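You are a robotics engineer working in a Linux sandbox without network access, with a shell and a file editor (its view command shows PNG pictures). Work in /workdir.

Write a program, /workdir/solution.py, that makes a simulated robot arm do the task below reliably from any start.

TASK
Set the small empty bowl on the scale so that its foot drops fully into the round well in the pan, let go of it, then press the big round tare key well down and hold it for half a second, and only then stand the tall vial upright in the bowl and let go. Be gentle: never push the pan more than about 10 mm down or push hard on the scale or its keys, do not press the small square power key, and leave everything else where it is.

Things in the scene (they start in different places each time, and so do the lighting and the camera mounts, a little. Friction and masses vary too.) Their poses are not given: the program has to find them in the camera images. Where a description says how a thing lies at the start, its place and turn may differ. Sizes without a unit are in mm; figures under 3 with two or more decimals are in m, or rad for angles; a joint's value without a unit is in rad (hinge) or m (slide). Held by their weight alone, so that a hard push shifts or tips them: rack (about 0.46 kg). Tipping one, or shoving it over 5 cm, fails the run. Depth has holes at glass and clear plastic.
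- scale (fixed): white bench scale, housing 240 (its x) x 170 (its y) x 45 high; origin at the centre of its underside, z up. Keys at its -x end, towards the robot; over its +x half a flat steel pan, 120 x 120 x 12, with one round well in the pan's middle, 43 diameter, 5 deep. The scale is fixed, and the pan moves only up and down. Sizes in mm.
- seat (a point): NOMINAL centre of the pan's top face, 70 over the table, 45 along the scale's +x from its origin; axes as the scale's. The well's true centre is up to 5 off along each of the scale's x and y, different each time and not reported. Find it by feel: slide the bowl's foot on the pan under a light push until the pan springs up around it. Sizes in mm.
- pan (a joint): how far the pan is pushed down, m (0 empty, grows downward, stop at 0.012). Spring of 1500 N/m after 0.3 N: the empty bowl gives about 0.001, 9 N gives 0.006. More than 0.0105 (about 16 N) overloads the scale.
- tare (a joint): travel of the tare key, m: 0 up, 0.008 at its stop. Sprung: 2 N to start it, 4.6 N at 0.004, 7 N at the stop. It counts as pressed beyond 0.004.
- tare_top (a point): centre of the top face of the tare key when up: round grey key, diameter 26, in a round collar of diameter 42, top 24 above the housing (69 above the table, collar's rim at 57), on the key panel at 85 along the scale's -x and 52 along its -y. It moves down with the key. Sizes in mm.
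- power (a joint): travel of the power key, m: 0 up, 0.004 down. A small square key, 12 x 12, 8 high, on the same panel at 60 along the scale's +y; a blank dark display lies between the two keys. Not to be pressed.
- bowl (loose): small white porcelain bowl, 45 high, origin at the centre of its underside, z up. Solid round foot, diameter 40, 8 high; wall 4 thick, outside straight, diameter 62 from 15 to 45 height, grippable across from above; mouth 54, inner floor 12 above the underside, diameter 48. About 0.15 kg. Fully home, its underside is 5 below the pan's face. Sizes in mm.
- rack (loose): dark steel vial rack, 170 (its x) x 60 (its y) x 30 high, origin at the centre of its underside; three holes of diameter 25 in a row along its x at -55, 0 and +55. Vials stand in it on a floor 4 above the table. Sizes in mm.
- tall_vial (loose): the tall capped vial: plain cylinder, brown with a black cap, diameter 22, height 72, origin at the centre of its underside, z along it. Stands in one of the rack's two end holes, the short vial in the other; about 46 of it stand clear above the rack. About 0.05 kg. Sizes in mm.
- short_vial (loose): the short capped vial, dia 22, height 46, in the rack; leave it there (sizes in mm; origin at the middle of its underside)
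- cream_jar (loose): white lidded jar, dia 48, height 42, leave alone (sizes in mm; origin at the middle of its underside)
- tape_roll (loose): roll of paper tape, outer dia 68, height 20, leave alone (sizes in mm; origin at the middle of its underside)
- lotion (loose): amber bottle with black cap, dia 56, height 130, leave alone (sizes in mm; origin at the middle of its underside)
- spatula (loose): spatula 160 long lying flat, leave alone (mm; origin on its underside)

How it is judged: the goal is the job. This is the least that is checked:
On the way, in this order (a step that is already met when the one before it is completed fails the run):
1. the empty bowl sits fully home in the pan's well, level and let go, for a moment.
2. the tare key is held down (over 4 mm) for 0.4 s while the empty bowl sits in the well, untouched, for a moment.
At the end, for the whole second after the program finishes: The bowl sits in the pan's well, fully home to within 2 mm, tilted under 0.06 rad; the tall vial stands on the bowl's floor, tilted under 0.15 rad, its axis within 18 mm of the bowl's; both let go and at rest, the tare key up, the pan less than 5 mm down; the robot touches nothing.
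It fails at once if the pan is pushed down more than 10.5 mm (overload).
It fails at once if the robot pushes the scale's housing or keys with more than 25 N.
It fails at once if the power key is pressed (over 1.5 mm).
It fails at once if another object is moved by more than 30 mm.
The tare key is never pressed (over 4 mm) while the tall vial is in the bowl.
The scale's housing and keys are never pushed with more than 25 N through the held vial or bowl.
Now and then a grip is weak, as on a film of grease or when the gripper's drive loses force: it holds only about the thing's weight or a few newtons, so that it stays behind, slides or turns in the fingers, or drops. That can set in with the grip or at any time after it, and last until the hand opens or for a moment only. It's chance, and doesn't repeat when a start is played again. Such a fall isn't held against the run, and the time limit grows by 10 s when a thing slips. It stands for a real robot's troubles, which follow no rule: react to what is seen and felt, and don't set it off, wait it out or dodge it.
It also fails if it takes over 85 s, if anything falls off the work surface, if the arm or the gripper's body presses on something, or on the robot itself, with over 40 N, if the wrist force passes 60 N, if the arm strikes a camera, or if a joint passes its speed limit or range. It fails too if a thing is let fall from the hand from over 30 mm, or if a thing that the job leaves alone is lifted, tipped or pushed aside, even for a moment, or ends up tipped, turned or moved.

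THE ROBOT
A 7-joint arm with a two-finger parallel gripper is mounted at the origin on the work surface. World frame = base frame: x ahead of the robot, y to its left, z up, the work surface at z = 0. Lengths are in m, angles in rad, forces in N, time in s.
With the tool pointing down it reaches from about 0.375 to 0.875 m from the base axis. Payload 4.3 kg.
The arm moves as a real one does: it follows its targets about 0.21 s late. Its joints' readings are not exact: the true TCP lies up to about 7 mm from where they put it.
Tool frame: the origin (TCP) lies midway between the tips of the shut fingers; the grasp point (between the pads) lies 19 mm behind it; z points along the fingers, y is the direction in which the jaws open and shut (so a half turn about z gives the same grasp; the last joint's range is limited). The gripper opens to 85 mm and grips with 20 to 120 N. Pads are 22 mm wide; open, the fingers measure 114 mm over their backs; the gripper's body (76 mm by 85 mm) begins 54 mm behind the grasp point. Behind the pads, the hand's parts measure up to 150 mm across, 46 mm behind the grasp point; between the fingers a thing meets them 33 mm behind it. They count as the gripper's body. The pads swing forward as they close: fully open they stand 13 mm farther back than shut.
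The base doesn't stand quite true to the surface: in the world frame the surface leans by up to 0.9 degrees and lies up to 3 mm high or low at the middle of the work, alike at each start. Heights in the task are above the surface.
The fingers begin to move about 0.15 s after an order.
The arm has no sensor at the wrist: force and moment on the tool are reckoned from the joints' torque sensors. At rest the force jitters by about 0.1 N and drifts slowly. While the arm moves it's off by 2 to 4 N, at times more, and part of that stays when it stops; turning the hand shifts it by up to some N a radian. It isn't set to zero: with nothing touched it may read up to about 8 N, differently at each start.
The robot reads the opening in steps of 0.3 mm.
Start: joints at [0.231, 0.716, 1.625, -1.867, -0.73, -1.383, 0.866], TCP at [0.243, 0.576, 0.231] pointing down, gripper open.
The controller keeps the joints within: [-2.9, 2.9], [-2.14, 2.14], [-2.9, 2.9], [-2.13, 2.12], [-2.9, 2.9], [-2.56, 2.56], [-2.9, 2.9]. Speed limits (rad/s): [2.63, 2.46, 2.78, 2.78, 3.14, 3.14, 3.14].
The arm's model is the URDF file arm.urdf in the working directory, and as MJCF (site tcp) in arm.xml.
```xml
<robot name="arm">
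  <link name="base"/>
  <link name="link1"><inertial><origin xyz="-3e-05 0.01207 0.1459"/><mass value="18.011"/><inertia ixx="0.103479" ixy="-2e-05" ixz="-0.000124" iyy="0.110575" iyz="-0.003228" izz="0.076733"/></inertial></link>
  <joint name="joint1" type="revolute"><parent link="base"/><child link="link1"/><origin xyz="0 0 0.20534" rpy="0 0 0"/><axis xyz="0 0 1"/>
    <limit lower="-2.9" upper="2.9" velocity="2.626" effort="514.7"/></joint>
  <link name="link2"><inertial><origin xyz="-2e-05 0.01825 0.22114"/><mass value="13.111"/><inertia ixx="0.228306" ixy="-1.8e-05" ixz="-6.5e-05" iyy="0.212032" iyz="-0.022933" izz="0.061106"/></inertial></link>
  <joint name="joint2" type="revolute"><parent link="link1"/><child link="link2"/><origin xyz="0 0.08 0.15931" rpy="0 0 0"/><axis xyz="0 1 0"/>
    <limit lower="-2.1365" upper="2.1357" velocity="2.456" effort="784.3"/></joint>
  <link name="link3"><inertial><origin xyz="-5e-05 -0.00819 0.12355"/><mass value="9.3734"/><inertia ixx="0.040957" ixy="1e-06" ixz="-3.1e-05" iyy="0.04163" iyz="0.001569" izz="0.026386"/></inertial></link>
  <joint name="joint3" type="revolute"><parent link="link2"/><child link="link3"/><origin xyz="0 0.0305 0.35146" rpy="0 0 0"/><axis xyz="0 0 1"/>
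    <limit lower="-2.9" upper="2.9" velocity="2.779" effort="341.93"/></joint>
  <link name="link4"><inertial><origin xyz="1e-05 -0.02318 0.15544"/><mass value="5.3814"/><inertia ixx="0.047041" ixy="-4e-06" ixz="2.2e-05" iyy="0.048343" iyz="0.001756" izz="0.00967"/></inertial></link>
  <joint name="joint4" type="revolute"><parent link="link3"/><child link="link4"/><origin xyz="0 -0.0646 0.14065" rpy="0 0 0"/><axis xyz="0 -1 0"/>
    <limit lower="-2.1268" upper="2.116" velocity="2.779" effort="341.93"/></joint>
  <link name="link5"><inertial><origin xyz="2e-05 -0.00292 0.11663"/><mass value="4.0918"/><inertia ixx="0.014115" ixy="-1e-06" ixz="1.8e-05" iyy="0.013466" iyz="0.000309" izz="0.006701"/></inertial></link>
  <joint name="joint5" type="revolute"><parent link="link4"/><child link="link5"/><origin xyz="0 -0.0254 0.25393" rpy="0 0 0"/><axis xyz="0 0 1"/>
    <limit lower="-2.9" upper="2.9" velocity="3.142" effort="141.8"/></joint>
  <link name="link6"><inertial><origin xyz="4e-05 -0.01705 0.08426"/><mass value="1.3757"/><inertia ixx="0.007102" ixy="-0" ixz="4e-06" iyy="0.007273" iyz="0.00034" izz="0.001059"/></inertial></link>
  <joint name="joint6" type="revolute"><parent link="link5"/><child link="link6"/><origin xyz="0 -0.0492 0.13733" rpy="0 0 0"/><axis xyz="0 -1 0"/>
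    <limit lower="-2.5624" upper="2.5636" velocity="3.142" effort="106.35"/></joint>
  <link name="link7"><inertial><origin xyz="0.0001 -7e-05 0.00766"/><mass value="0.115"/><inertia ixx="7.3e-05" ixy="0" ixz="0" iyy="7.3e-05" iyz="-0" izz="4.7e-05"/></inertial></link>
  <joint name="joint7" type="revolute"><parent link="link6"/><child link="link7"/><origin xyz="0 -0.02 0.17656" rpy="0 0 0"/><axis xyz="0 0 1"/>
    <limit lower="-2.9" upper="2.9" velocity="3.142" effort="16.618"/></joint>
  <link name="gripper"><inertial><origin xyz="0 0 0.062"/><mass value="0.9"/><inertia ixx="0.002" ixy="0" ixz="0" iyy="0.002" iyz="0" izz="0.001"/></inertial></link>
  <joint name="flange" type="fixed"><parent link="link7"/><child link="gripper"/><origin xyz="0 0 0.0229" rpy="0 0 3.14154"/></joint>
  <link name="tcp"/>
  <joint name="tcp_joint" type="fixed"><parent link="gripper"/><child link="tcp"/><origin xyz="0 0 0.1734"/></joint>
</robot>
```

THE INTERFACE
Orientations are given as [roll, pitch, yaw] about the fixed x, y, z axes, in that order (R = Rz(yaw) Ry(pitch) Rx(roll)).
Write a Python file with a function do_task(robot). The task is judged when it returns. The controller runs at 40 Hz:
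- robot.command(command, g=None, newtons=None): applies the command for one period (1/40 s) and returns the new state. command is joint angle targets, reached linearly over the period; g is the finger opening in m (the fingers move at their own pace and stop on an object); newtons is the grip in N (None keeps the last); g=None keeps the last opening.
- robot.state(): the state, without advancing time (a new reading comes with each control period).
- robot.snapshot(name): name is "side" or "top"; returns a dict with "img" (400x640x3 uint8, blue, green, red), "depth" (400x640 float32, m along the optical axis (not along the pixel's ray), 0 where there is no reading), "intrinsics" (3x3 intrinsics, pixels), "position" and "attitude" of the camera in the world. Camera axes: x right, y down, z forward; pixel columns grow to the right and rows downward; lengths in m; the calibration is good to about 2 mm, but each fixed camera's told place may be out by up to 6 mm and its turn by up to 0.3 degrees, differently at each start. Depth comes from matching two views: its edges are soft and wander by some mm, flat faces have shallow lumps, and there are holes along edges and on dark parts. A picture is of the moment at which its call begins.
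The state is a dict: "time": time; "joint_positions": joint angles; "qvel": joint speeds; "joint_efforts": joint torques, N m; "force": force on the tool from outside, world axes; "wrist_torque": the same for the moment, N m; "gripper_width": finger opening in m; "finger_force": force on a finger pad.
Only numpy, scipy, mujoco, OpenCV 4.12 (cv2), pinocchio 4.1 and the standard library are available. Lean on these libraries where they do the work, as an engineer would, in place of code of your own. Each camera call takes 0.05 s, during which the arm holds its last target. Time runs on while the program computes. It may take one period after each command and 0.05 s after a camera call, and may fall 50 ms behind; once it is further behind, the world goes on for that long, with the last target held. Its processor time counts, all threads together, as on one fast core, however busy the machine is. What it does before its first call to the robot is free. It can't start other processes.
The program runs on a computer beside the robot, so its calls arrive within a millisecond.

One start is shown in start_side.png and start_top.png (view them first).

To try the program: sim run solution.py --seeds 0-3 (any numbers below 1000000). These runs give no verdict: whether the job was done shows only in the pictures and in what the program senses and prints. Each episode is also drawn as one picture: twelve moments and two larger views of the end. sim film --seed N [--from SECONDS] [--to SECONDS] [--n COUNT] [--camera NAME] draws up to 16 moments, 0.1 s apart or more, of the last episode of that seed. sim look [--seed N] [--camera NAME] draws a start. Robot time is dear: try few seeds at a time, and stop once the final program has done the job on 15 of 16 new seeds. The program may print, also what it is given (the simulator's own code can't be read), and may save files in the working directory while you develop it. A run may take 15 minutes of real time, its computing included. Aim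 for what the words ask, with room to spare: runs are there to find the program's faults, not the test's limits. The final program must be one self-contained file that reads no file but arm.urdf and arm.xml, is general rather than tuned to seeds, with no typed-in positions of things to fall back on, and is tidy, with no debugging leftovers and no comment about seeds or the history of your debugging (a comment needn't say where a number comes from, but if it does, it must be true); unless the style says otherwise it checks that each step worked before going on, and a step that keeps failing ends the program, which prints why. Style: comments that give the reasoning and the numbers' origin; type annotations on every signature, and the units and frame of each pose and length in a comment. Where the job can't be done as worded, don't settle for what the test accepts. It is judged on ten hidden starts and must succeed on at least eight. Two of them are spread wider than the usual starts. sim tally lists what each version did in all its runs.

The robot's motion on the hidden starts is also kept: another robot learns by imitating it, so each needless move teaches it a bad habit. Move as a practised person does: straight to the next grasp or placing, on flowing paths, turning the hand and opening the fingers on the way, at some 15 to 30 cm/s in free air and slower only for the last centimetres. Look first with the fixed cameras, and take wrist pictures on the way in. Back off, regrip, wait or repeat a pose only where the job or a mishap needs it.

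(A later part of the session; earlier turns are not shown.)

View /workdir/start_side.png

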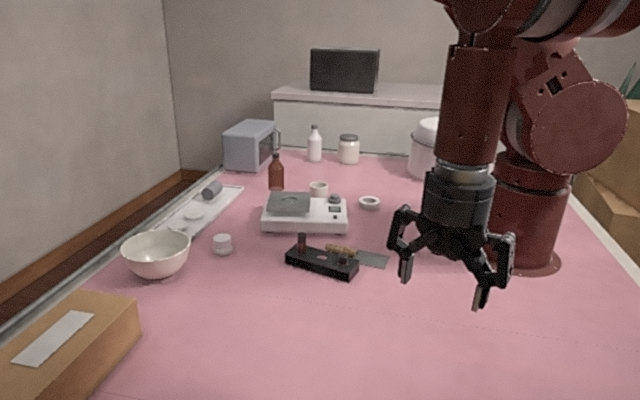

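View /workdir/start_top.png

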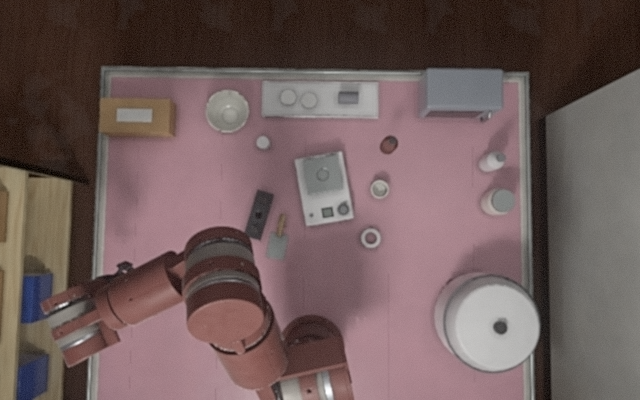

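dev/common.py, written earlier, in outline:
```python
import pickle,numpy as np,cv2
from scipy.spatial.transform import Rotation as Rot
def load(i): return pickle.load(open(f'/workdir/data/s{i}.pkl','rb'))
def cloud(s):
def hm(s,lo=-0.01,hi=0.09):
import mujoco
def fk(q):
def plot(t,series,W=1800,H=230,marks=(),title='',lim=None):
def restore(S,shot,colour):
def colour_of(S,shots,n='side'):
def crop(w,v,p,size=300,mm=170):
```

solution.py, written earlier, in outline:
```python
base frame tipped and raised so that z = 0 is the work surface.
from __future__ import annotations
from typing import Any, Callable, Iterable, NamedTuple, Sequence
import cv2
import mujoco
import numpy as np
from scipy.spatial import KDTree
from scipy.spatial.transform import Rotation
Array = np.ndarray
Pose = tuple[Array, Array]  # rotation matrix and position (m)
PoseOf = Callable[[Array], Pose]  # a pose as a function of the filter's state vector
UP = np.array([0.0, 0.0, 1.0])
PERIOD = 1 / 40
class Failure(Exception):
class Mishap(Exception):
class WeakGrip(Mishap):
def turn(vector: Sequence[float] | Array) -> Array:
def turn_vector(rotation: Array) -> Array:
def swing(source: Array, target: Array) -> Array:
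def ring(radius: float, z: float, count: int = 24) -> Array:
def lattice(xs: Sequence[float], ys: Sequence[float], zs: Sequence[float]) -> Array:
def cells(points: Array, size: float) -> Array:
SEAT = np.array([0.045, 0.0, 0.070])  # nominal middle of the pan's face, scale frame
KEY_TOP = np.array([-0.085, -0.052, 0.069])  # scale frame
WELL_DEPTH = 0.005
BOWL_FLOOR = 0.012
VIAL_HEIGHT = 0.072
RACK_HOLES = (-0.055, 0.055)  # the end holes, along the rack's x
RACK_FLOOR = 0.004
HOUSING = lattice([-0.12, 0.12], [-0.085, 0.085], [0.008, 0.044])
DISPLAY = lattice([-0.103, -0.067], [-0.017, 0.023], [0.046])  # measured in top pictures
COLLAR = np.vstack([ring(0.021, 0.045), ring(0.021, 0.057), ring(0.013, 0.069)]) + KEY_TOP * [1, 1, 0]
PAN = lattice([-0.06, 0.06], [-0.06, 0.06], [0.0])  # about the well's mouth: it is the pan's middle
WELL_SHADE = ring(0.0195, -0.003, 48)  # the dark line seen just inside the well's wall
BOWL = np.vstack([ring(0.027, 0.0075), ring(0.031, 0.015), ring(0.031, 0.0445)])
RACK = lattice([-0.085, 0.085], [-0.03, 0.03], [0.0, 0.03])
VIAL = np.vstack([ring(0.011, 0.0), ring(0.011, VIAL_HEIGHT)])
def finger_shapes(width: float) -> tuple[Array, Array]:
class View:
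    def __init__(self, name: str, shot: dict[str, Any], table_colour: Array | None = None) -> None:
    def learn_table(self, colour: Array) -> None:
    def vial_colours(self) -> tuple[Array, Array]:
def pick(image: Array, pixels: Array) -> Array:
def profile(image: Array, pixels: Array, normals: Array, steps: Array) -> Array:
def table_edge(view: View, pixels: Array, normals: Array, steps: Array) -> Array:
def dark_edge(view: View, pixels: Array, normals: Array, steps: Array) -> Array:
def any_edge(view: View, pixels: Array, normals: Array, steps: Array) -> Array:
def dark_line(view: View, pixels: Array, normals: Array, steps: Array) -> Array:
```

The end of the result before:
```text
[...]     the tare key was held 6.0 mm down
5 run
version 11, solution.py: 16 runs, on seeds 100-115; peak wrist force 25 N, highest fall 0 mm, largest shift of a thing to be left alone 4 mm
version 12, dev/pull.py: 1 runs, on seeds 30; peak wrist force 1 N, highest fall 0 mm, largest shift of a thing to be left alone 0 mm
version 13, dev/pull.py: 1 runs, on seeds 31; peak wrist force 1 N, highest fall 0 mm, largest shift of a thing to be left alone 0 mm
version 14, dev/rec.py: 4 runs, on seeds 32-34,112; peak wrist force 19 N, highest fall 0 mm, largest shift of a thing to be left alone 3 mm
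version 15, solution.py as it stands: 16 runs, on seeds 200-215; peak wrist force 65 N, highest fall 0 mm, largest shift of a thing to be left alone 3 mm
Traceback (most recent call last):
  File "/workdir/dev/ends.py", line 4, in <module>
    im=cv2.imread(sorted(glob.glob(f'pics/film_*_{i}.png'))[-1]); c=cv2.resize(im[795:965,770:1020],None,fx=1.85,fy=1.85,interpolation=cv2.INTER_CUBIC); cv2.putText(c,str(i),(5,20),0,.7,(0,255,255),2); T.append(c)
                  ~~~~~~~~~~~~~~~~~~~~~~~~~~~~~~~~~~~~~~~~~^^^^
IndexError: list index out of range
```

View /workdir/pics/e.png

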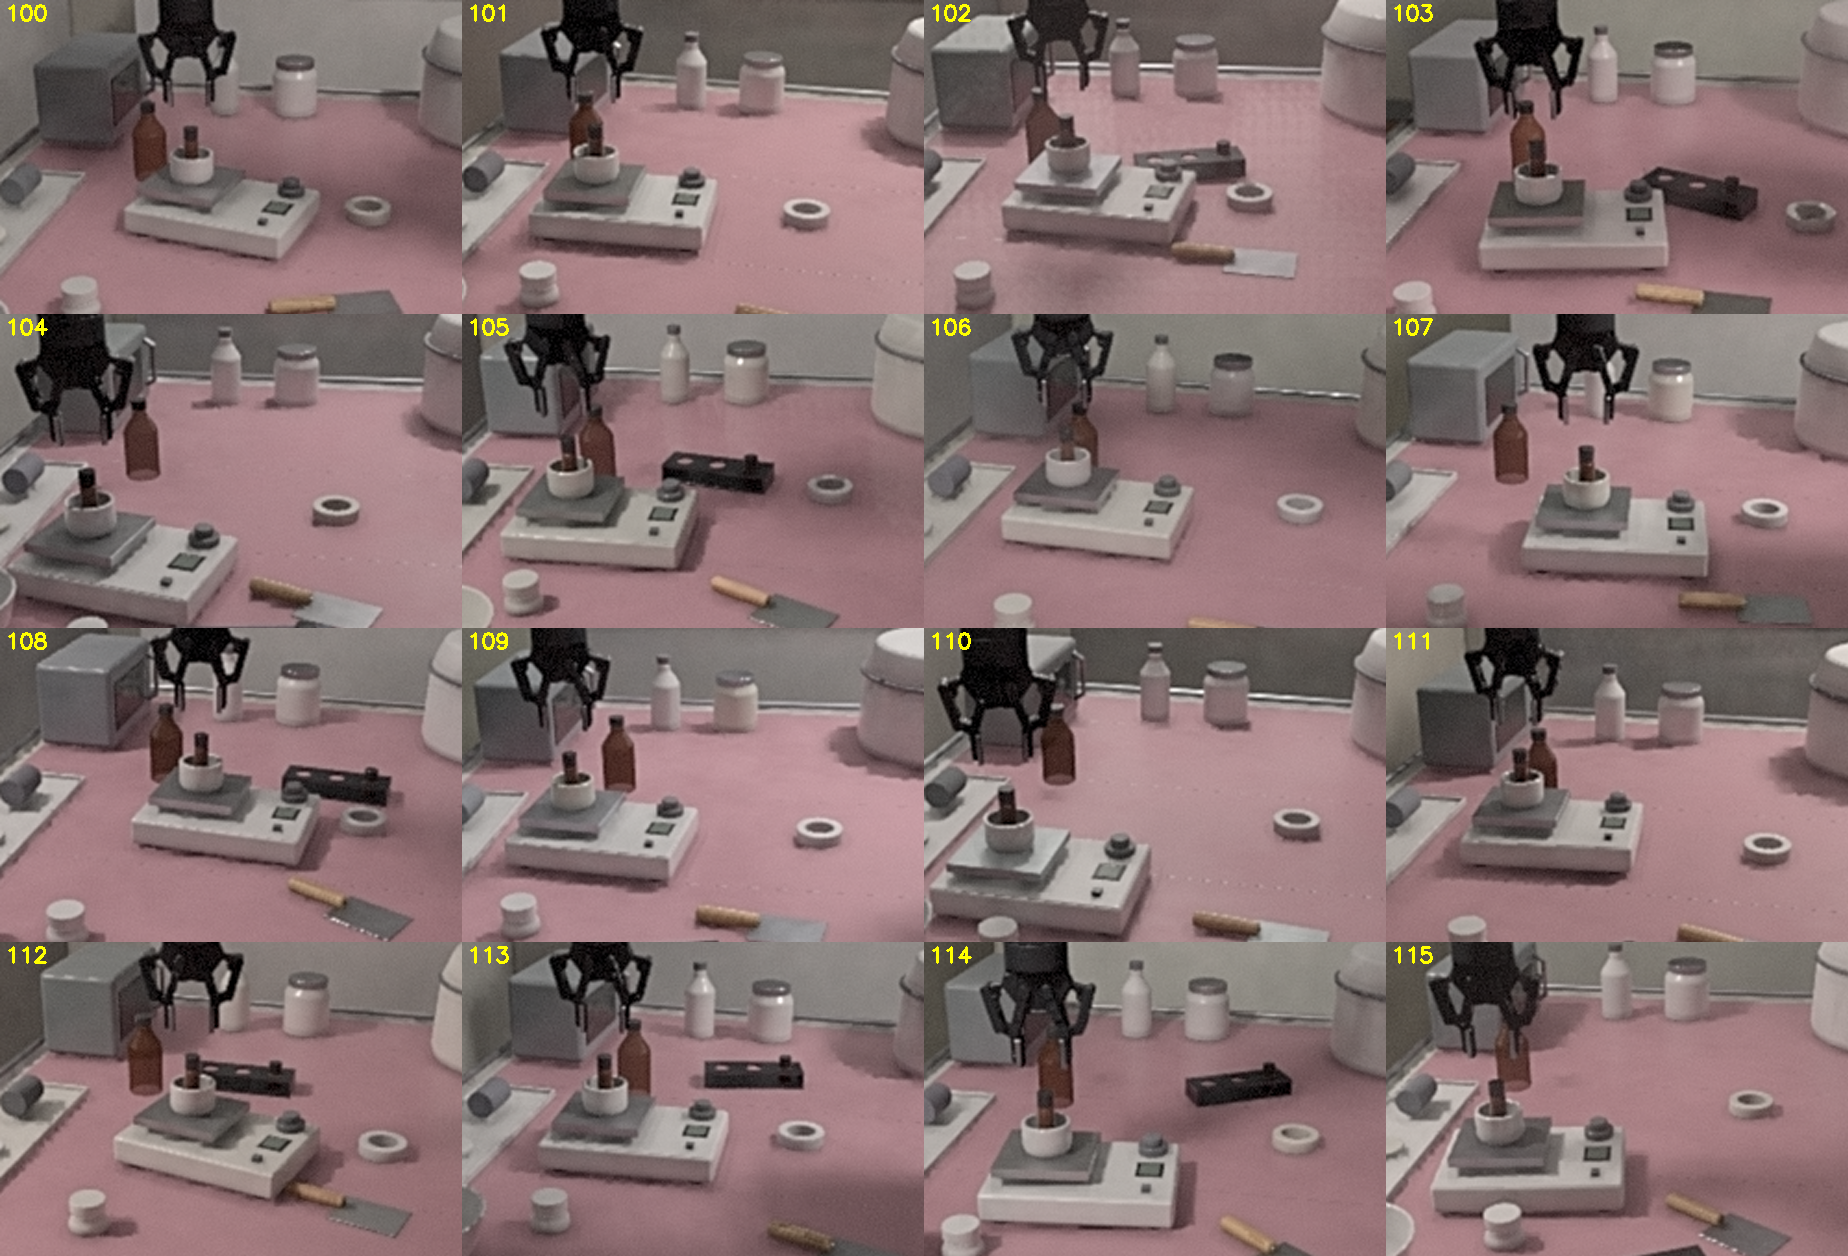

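```bash
cd /workdir && ls -t pics | head -20; cat dev/grab.py dev/sv2.py; sim film --seed 215 --from 11.5 --to 14.3 --n 12 --camera side
```

```text
film_119_215.png
film_119_213.png
film_119_212.png
film_119_211.png
film_114_210.png
film_114_209.png
film_114_208.png
film_114_207.png
film_114_206.png
film_109_205.png
film_109_204.png
film_109_203.png
film_109_202.png
film_109_201.png
film_109_200.png
d.png
film_103_34.png
film_103_33.png
film_103_32.png
film_100_112.png
import pickle
def do_task(robot):
    d={'s':robot.state(),'side0':robot.snapshot('side'),'top0':robot.snapshot('top')}
    key='%.5f'%d['top0']['position'][0]; print('KEY',key)
    pickle.dump(d,open('/workdir/data/g_%s.pkl'%key,'wb'))
import sys,os; sys.path.insert(0,'/workdir')
from common import *
import solution as S, time
np.set_printoptions(precision=2,suppress=True,linewidth=220,floatmode='fixed')
R={}; M=[]
for i in range(48):
    d=load(i); w=S.World(S.Kinematics()); w.reading=d['s']; T,D=S.View('top',d['top0']),S.View('side',d['side0'])
    for v in(T,D): S.fit_surface(w,v)
    S.find_scale(w,T,D); sv=S.Survey(w,T,D); sv.find_rack(); k=(w.x.copy(),w.cov.copy())
    sc=sv.scores; keep=[]
    def spy(p,*a): r=sc(p,*a); keep.append((p,r.copy())); return r
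    sv.scores=spy; sv.find_bowl(); b=w.where('bowl'); p,r=keep[0]; near=np.linalg.norm(p-b[:2],axis=1)<.04
    M.append((r[near].max()-r[~near].max(),i,r[near].max(),r[~near].max(),*p[~near][r[~near].argmax()],len(p)))
    w.x,w.cov=k; w.put('bowl',S.standing(*b[:2])); w.align(T,'bowl',[S.Part(S.BOWL,S.table_edge)],3); k=(w.x.copy(),w.cov.copy()); b=w.where('bowl')
    for nm,part in dict(tab=S.Part(S.BOWL,S.table_edge,above=.02),tabrim=S.Part(S.BOWL,S.table_edge,above=.04),any=S.Part(S.BOWL,S.any_edge,above=.02),anyall=S.Part(S.BOWL,S.any_edge)).items():
        w.x,w.cov=k[0].copy(),k[1]*1e-6; w.loosen('bowl',[.01,.01,0,0,0,0]); ok=w.align(D,'bowl',[part],3,.45)
        if ok: R.setdefault((b[1]>0,nm),[]).append((w.where('bowl')-b)[:2]*1000)
for m in sorted(M)[:8]: print(np.array(m))
for k in sorted(R): print(k,len(R[k]),np.mean(R[k],0),np.std(R[k],0))
picture: /workdir/pics/part_1_215.png
```

View /workdir/pics/film_119_215.png

```bash
cd /workdir && cat > dev/grab.sh <<'E'
#!/bin/bash
cd /workdir; sim run dev/grab.py --seeds $1 > /tmp/g.txt 2>&1
awk '/^seed [0-9]+:/{s=$2; sub(":","",s)} /KEY/{print $2, s}' /tmp/g.txt | while read k s; do mv data/g_$k.pkl data/s$s.pkl; done; tail -1 /tmp/g.txt
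E
chmod +x dev/grab.sh; dev/grab.sh 214-215; cat dev/sv.py
```

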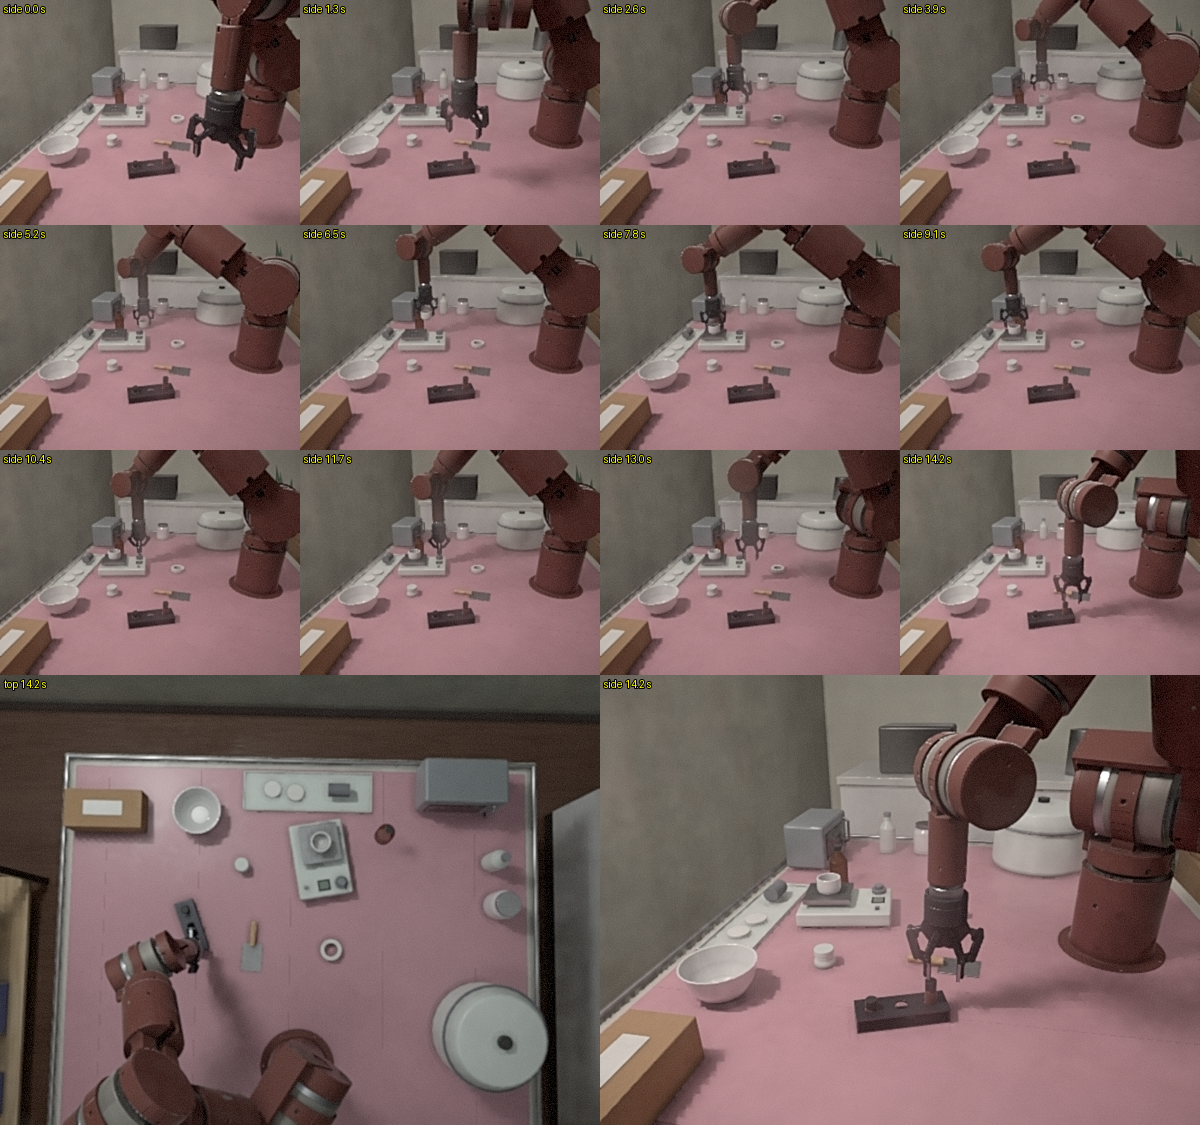

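```text
2 run
import sys,os; sys.path.insert(0,'/workdir')
from common import *
import solution as S, time
np.set_printoptions(precision=1,suppress=True,linewidth=220,floatmode='fixed')
class Fake:
    def __init__(s,d): s.d=d
    def state(s): return s.d['s']
    def snapshot(s,n): return s.d[n+'0']
old=S.World.align; L=[]
def al(w,v,name,parts,reach,need=.3):
    p=w.where(name); lo,hi=0,1; k=(w.x.copy(),w.cov.copy())
    for _ in range(5):
        m=(lo+hi)/2
        if old(w,v,name,parts,reach,m): lo=m
        else: hi=m
        w.x,w.cov=k[0].copy(),k[1].copy()
    wl=w.x[w.at['well']].copy(); r=old(w,v,name,parts,reach,need); L.append((name[:2]+v.name[0],lo,r,(w.where(name)-p)*1000,(w.x[w.at['well']]-wl)*1000)); return r
S.World.align=al
tiles=[];W=[]
for i in range(48):
    d=load(i); L.clear()
    try: j=S.Job(Fake(d))
    except S.Failure as e: print(i,'FAIL',e); continue
    w=j.world; W.append(np.r_[L[3][4][:2],w.x[w.at['well']][:2]*1000,w.x[w.at['surface']]*1000])
    print(i,' '.join('%s%s%.2f'%(l[0],' ' if l[2] else '!',l[1]) for l in L),'| pan d',L[3][4][:2],'well',w.x[w.at['well']][:2]*1000,'bowl side d',[l[3][:2] for l in L if l[0]=='bos'][-1])
    row=[]
    for n,nm,c,mm in (('top','bowl',S.BOWL,120),('side','well',S.PAN,190),('side','vial',S.VIAL,190)):
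        v=S.View(n,d[n+'0']); po=w.pose(nm,w.x); im,m=crop(w,v,po[1]+[0,0,.03*(nm!='well')],130,mm)
        for q in m(w.project(v,po,w.outline(v,po,S.Part(c,None))[0])[0])[::2]: cv2.circle(im,tuple(q),0,(0,255,0),-1)
        row.append(im)
    cv2.putText(row[0],str(i),(0,12),0,.5,(0,255,255)); tiles.append(np.hstack(row))
tiles+=[tiles[0]*0]*(-len(tiles)%5)
cv2.imwrite('pics/d.png',np.vstack([np.hstack(tiles[i:i+5]) for i in range(0,len(tiles),5)]))
print(np.mean(W,0),np.std(W,0))
```

```bash
cd /workdir && cat > dev/sv3.py <<'E'
import sys,os; sys.path.insert(0,'/workdir')
from common import *
import solution as S
np.set_printoptions(precision=3,suppress=True,linewidth=220)
old=S.World.align
def al(w,v,name,parts,reach,need=.3):
    k=(w.x.copy(),w.cov.copy()); sh=old(w,v,name,parts,reach,0.001); w.x,w.cov=k; p=w.where(name); r=old(w,v,name,parts,reach,need); print('  ',name,v.name,'%.2f'%sh,bool(r),p,w.where(name)); return r
S.World.align=al
rows=[]
for i in sys.argv[1:]:
    print(i); d=load(i); w=S.World(S.Kinematics()); w.reading=d['s']; T,D=S.View('top',d['top0']),S.View('side',d['side0'])
    for v in(T,D): S.fit_surface(w,v)
    S.find_scale(w,T,D); sv=S.Survey(w,T,D); sc=sv.scores
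    def spy(p,*a): r=sc(p,*a); (len(a[0])==24 and len(a[1])==12) and print('  best',r.max(),p[r.argmax()]); return r
    sv.scores=spy; b=sv.find_bowl(); sv.find_rack(); row=[]
    for k,v in enumerate((T,D)):
        im=cv2.resize(v.image.clip(0,255).astype(np.uint8),None,fx=2,fy=2,interpolation=cv2.INTER_CUBIC)
        cl=np.dstack([sv.dark[k],sv.bare[k]*.3,sv.pale[k]]); cl=cv2.resize((cl*255).astype(np.uint8),None,fx=2,fy=2,interpolation=0)
        for nm,c in(('bowl',S.BOWL),('rack',S.RACK),('vial',S.VIAL)):
            if nm in w.attitude:
                po=w.pose(nm,w.x)
                for q in (w.project(v,po,w.outline(v,po,S.Part(c,None))[0])[0]*2+.5).round().astype(int): cv2.circle(im,tuple(q),0,(0,255,0),-1)
        s=np.s_[130:620,300:900] if k==0 else np.s_[250:740,380:980]
        row+=[im[s],cl[s]]
    rows.append(np.hstack(row))
cv2.imwrite('pics/d.png',np.vstack(rows))
E
python dev/sv3.py 214 215
```

View /workdir/pics/d.png

```text
214
   scale top 0.78 True [ 0.654 -0.071  0.   ] [ 0.651 -0.071 -0.   ]
   well top 0.92 True [ 0.695 -0.062  0.07 ] [ 0.695 -0.06   0.07 ]
   scale side 0.50 True [ 0.651 -0.071 -0.   ] [ 0.654 -0.053 -0.   ]
   well side 0.43 True [ 0.697 -0.042  0.07 ] [ 0.699 -0.041  0.07 ]
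  best 0.47128712871287126 [0.324 0.192]
   bowl top 0.36 False [0.324 0.192 0.   ] [0.324 0.192 0.   ]
   bowl side 0.22 False [0.324 0.192 0.   ] [0.324 0.192 0.   ]
   bowl top 0.13 False [0.84 0.12 0.  ] [0.84 0.12 0.  ]
   bowl side 0.00 False [0.84 0.12 0.  ] [0.84 0.12 0.  ]
   bowl top 0.33 False [0.84  0.168 0.   ] [0.84  0.168 0.   ]
   bowl side 0.00 False [0.84  0.168 0.   ] [0.84  0.168 0.   ]
   bowl top 0.38 False [ 0.486 -0.234  0.   ] [ 0.486 -0.234  0.   ]
   bowl side 0.36 False [ 0.486 -0.234  0.   ] [ 0.486 -0.234  0.   ]
   bowl top 0.23 False [0.798 0.3   0.   ] [0.798 0.3   0.   ]
   bowl side 0.03 False [0.798 0.3   0.   ] [0.798 0.3   0.   ]
   bowl top 0.13 False [0.756 0.288 0.   ] [0.756 0.288 0.   ]
   bowl side 0.00 False [0.756 0.288 0.   ] [0.756 0.288 0.   ]
   bowl top 0.21 False [0.84  0.018 0.   ] [0.84  0.018 0.   ]
   bowl side 0.04 False [0.84  0.018 0.   ] [0.84  0.018 0.   ]
   bowl top 0.13 False [0.84  0.078 0.   ] [0.84  0.078 0.   ]
   bowl side 0.00 False [0.84  0.078 0.   ] [0.84  0.078 0.   ]
   bowl top 0.15 False [ 0.846 -0.084  0.   ] [ 0.846 -0.084  0.   ]
   bowl side 0.00 False [ 0.846 -0.084  0.   ] [ 0.846 -0.084  0.   ]
   rack top 0.79 True [ 0.504 -0.224  0.   ] [ 0.494 -0.231  0.   ]
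   rack side 0.71 True [ 0.494 -0.231  0.   ] [ 0.494 -0.23  -0.   ]
   vial side 0.87 True [ 0.44  -0.221  0.004] [ 0.442 -0.221  0.004]
215
   scale top 0.90 True [ 0.658 -0.06   0.   ] [ 0.656 -0.06   0.   ]
   well top 0.87 True [ 0.701 -0.053  0.07 ] [ 0.702 -0.055  0.07 ]
   scale side 0.75 True [ 0.657 -0.06   0.   ] [ 0.661 -0.061  0.   ]
   well side 0.87 True [ 0.706 -0.055  0.07 ] [ 0.706 -0.056  0.07 ]
  best 0.7063545150501672 [ 0.606 -0.324]
   bowl top 0.77 True [ 0.606 -0.324  0.   ] [ 0.604 -0.332 -0.   ]
   bowl side 0.55 True [ 0.604 -0.332 -0.   ] [ 0.604 -0.332 -0.   ]
   rack top 0.51 True [0.432 0.344 0.   ] [0.412 0.34  0.   ]
   rack side 0.50 True [0.412 0.34  0.   ] [0.418 0.337 0.   ]
   vial side 0.08 False [0.367 0.318 0.004] [0.367 0.318 0.004]
   vial side 0.08 False [0.47  0.356 0.004] [0.47  0.356 0.004]
```

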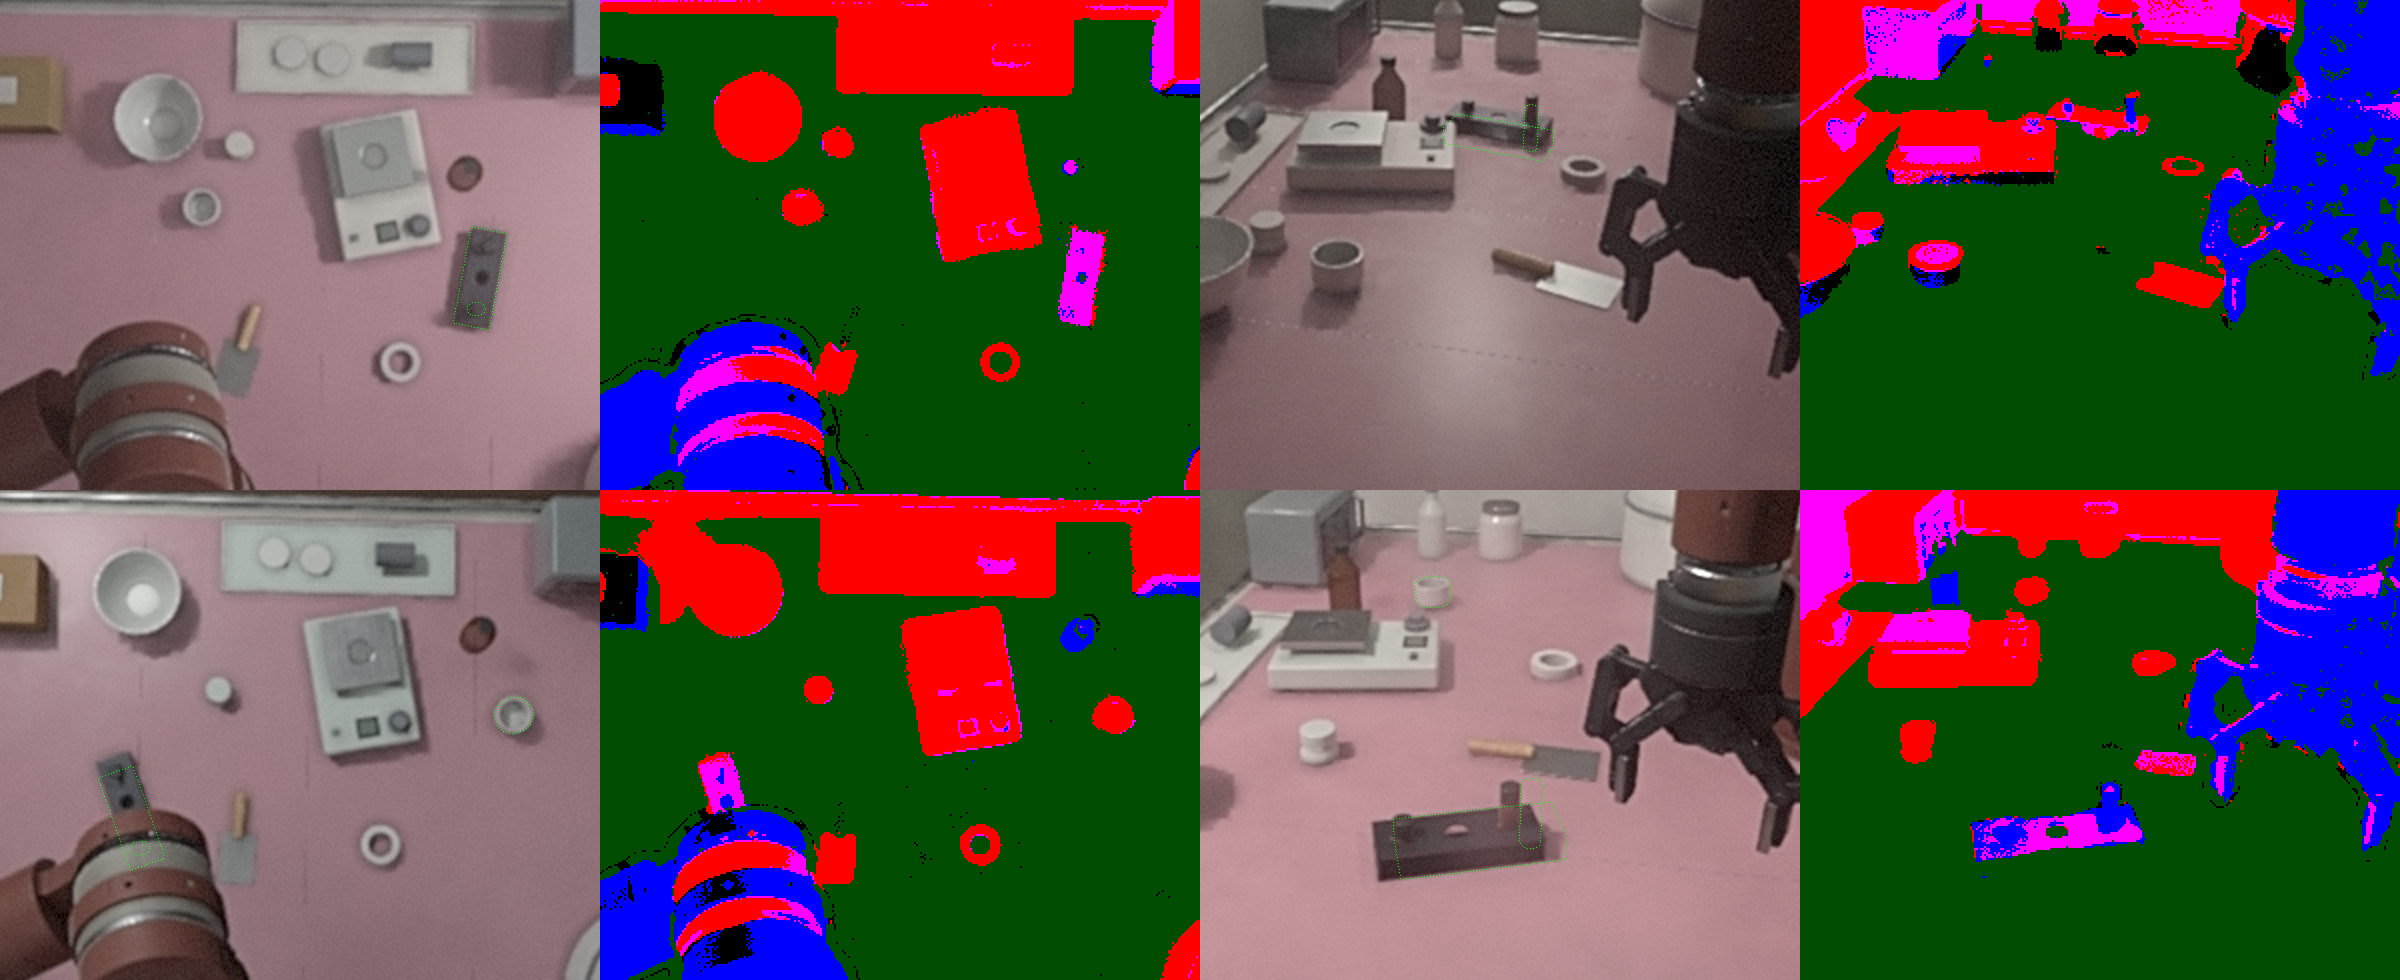

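```bash
cd /workdir && dev/grab.sh 300-399; ls data/s*.pkl | wc -l
cat > dev/sv4.py <<'E'
import sys,os,glob,re,importlib; sys.path.insert(0,'/workdir')
from common import *
S=importlib.import_module(os.environ.get('M','solution'))
np.set_printoptions(precision=1,suppress=True,linewidth=220,floatmode='fixed')
old=S.World.align; L=[]
def al(w,v,name,parts,reach,need=.3):
    k=(w.x.copy(),w.cov.copy()); sh=old(w,v,name,parts,reach,0.001); w.x,w.cov=k; r=old(w,v,name,parts,reach,need); L.append((name[:2]+v.name[0],sh,r)); return r
S.World.align=al
ids=sorted(int(re.findall(r'\d+',f)[0]) for f in glob.glob('data/s*.pkl')); O={}
for i in ids:
    d=load(i); L.clear(); w=S.World(S.Kinematics()); w.reading=d['s']; T,D=S.View('top',d['top0']),S.View('side',d['side0'])
    for v in(T,D): S.fit_surface(w,v)
    try: S.find_scale(w,T,D)
    except S.Failure as e: print(i,'FAIL',e,L); continue
    sv=S.Survey(w,T,D); b=sv.find_bowl(); r=sv.find_rack(); w.align_hand(D)
    chi=np.sqrt(np.sum((np.r_[w.x[:6],w.x[7:13]]/np.array(S.CAMERA_DOUBT[:6]*2))**2))
    O[i]=dict(L=list(L),b=b,r=r,chi=chi,x=w.x.copy(),p={n:w.where(n) for n in list(w.attitude)+['well']})
    last={l[0]:l for l in L}
    bad=not b or not r or chi>4.2 or not last.get('vis',(0,0,0))[2] or sum(l[0]=='bot' for l in L)>1 or not last['wes'][2]
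    if bad: print(i,b,r,'chi %.1f'%chi,' '.join('%s%s%.2f'%(l[0],' ' if l[2] else '!',l[1]) for l in L[:22]))
pickle.dump(O,open('data/survey_%s.out'%S.__name__,'wb'))
for k in ('sct','wet','scs','wes','bot','bos','rat','ras','vis','has'): print(k,np.percentile([100*[l for l in o['L'] if l[0]==k][-1][1] for o in O.values() if any(l[0]==k for l in o['L'])],[0,2,5,10,50,90]))
print('chi',np.percentile([o['chi'] for o in O.values()],[10,50,90,98,100]))
E
cp solution.py dev/v4.py; M=v4 python dev/sv4.py
```

```text
100 run
148
34 True True chi 2.2 sct 0.94 wet 0.75 scs 0.84 wes 1.00 bot!0.39 bos 0.45 bot 0.92 bos 0.81 rat 0.81 ras 0.85 vis!0.57 vis!0.18 has 0.67
214 False True chi 6.0 sct 0.78 wet 0.92 scs 0.50 wes 0.43 bot!0.36 bos!0.22 bot!0.13 bos!0.00 bot!0.33 bos!0.00 bot!0.38 bos!0.36 bot!0.23 bos!0.03 bot!0.13 bos!0.00 bot!0.21 bos!0.04 bot!0.13 bos!0.00 bot!0.15 bos!0.00
215 True True chi 3.7 sct 0.90 wet 0.87 scs 0.75 wes 0.87 bot 0.77 bos 0.55 rat 0.51 ras 0.50 vis!0.08 vis!0.08 has 0.78
343 True True chi 3.3 sct 0.94 wet 0.79 scs 0.56 wes 0.74 bot!0.38 bos!0.00 bot!0.23 bos!0.00 bot 0.78 bos 0.63 rat 0.94 ras 0.69 vis 0.90 has 0.65
363 True False chi 2.2 sct 0.90 wet 0.92 scs 0.75 wes 1.00 bot 0.95 bos 0.82 rat!0.43 ras!0.34 has 0.63
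392 True False chi 2.0 sct 0.99 wet 0.74 scs 0.67 wes 0.91 bot 0.89 bos 0.82 rat!0.45 ras!0.39 has!0.43
sct [74.0 79.2 86.4 90.0 94.3 97.3]
wet [ 54.2  70.8  75.0  79.2  87.5 100.0]
scs [47.3 52.7 55.9 59.4 79.8 92.4]
wes [43.0 60.8 64.0 67.7 91.4 98.9]
bot [15.4 58.3 62.4 72.3 89.7 97.4]
bos [ 0.0  0.0 31.7 43.1 81.9 95.5]
rat [23.3 44.4 49.1 61.0 90.1 95.5]
ras [21.7 49.4 71.5 81.2 87.8 91.3]
vis [  8.3  65.2  71.4  83.0 100.0 100.0]
has [34.2 39.9 43.4 53.3 69.6 77.1]
chi [1.7 2.3 3.1 3.5 6.0]
mv: cannot stat 'data/g_0.44071.pkl': No such file or directory
mv: cannot stat 'data/g_0.41706.pkl': No such file or directory
```

```bash
cd /workdir && python dev/sv3.py 363 392 343 34
```

View /workdir/pics/d.png

```text
363
   scale top 0.90 True [ 0.641 -0.012  0.   ] [ 0.636 -0.012 -0.   ]
   well top 0.92 True [ 0.68 -0.02  0.07] [ 0.685 -0.023  0.07 ]
   scale side 0.75 True [ 0.636 -0.012  0.   ] [ 0.634 -0.013  0.   ]
   well side 1.00 True [ 0.683 -0.023  0.07 ] [ 0.683 -0.025  0.07 ]
  best 0.6325083612040134 [ 0.582 -0.204]
   bowl top 0.95 True [ 0.582 -0.204  0.   ] [ 0.583 -0.205 -0.   ]
   bowl side 0.82 True [ 0.583 -0.205 -0.   ] [ 0.583 -0.205 -0.   ]
   rack top 0.43 False [0.416 0.352 0.   ] [0.416 0.352 0.   ]
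   rack side 0.34 False [0.416 0.352 0.   ] [0.416 0.352 0.   ]
392
   scale top 0.99 True [ 0.614 -0.055  0.   ] [ 0.612 -0.053  0.   ]
   well top 0.74 True [ 0.656 -0.06   0.07 ] [ 0.656 -0.064  0.07 ]
   scale side 0.67 True [ 0.612 -0.053  0.   ] [ 0.616 -0.053  0.   ]
   well side 0.91 True [ 0.661 -0.064  0.07 ] [ 0.661 -0.063  0.07 ]
  best 0.6806688963210703 [ 0.468 -0.24 ]
   bowl top 0.89 True [ 0.468 -0.24   0.   ] [ 0.471 -0.237 -0.   ]
   bowl side 0.82 True [ 0.471 -0.237 -0.   ] [ 0.471 -0.237  0.   ]
   rack top 0.45 False [0.432 0.272 0.   ] [0.432 0.272 0.   ]
   rack side 0.39 False [0.432 0.272 0.   ] [0.432 0.272 0.   ]
343
   scale top 0.94 True [ 0.647 -0.124  0.   ] [ 0.648 -0.122 -0.   ]
   well top 0.79 True [ 0.692 -0.131  0.07 ] [ 0.69  -0.132  0.07 ]
   scale side 0.56 True [ 0.648 -0.122 -0.   ] [ 0.653 -0.121 -0.   ]
   well side 0.74 True [ 0.695 -0.131  0.07 ] [ 0.695 -0.133  0.07 ]
  best 0.37108559120244083 [0.834 0.156]
   bowl top 0.38 False [0.834 0.156 0.   ] [0.834 0.156 0.   ]
   bowl side 0.00 False [0.834 0.156 0.   ] [0.834 0.156 0.   ]
   bowl top 0.23 False [0.816 0.276 0.   ] [0.816 0.276 0.   ]
   bowl side 0.00 False [0.816 0.276 0.   ] [0.816 0.276 0.   ]
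   bowl top 0.78 True [ 0.42  -0.414  0.   ] [ 0.422 -0.409 -0.   ]
   bowl side 0.63 True [ 0.422 -0.409 -0.   ] [ 0.421 -0.409  0.   ]
   rack top 0.94 True [0.456 0.192 0.   ] [ 0.462  0.186 -0.   ]
   rack side 0.69 True [ 0.462  0.186 -0.   ] [0.462 0.184 0.   ]
   vial side 0.90 True [0.408 0.176 0.004] [0.407 0.176 0.004]
34
   scale top 0.94 True [0.557 0.008 0.   ] [0.555 0.007 0.   ]
   well top 0.75 True [0.6   0.004 0.07 ] [0.602 0.001 0.07 ]
   scale side 0.84 True [0.555 0.007 0.   ] [ 0.554  0.009 -0.   ]
   well side 1.00 True [0.601 0.003 0.07 ] [0.602 0.002 0.07 ]
  best 0.4486956521739131 [0.54 0.24]
   bowl top 0.39 False [0.54 0.24 0.  ] [0.54 0.24 0.  ]
   bowl side 0.45 True [0.54 0.24 0.  ] [ 0.543  0.255 -0.   ]
   bowl top 0.92 True [ 0.408 -0.354  0.   ] [ 0.412 -0.362 -0.   ]
   bowl side 0.81 True [ 0.412 -0.362 -0.   ] [ 0.411 -0.362 -0.   ]
   rack top 0.81 True [0.496 0.248 0.   ] [ 0.493  0.241 -0.   ]
   rack side 0.85 True [ 0.493  0.241 -0.   ] [ 0.495  0.242 -0.   ]
   vial side 0.57 False [0.44  0.24  0.004] [0.44  0.24  0.004]
   vial side 0.18 False [0.55  0.243 0.004] [0.55  0.243 0.004]
```

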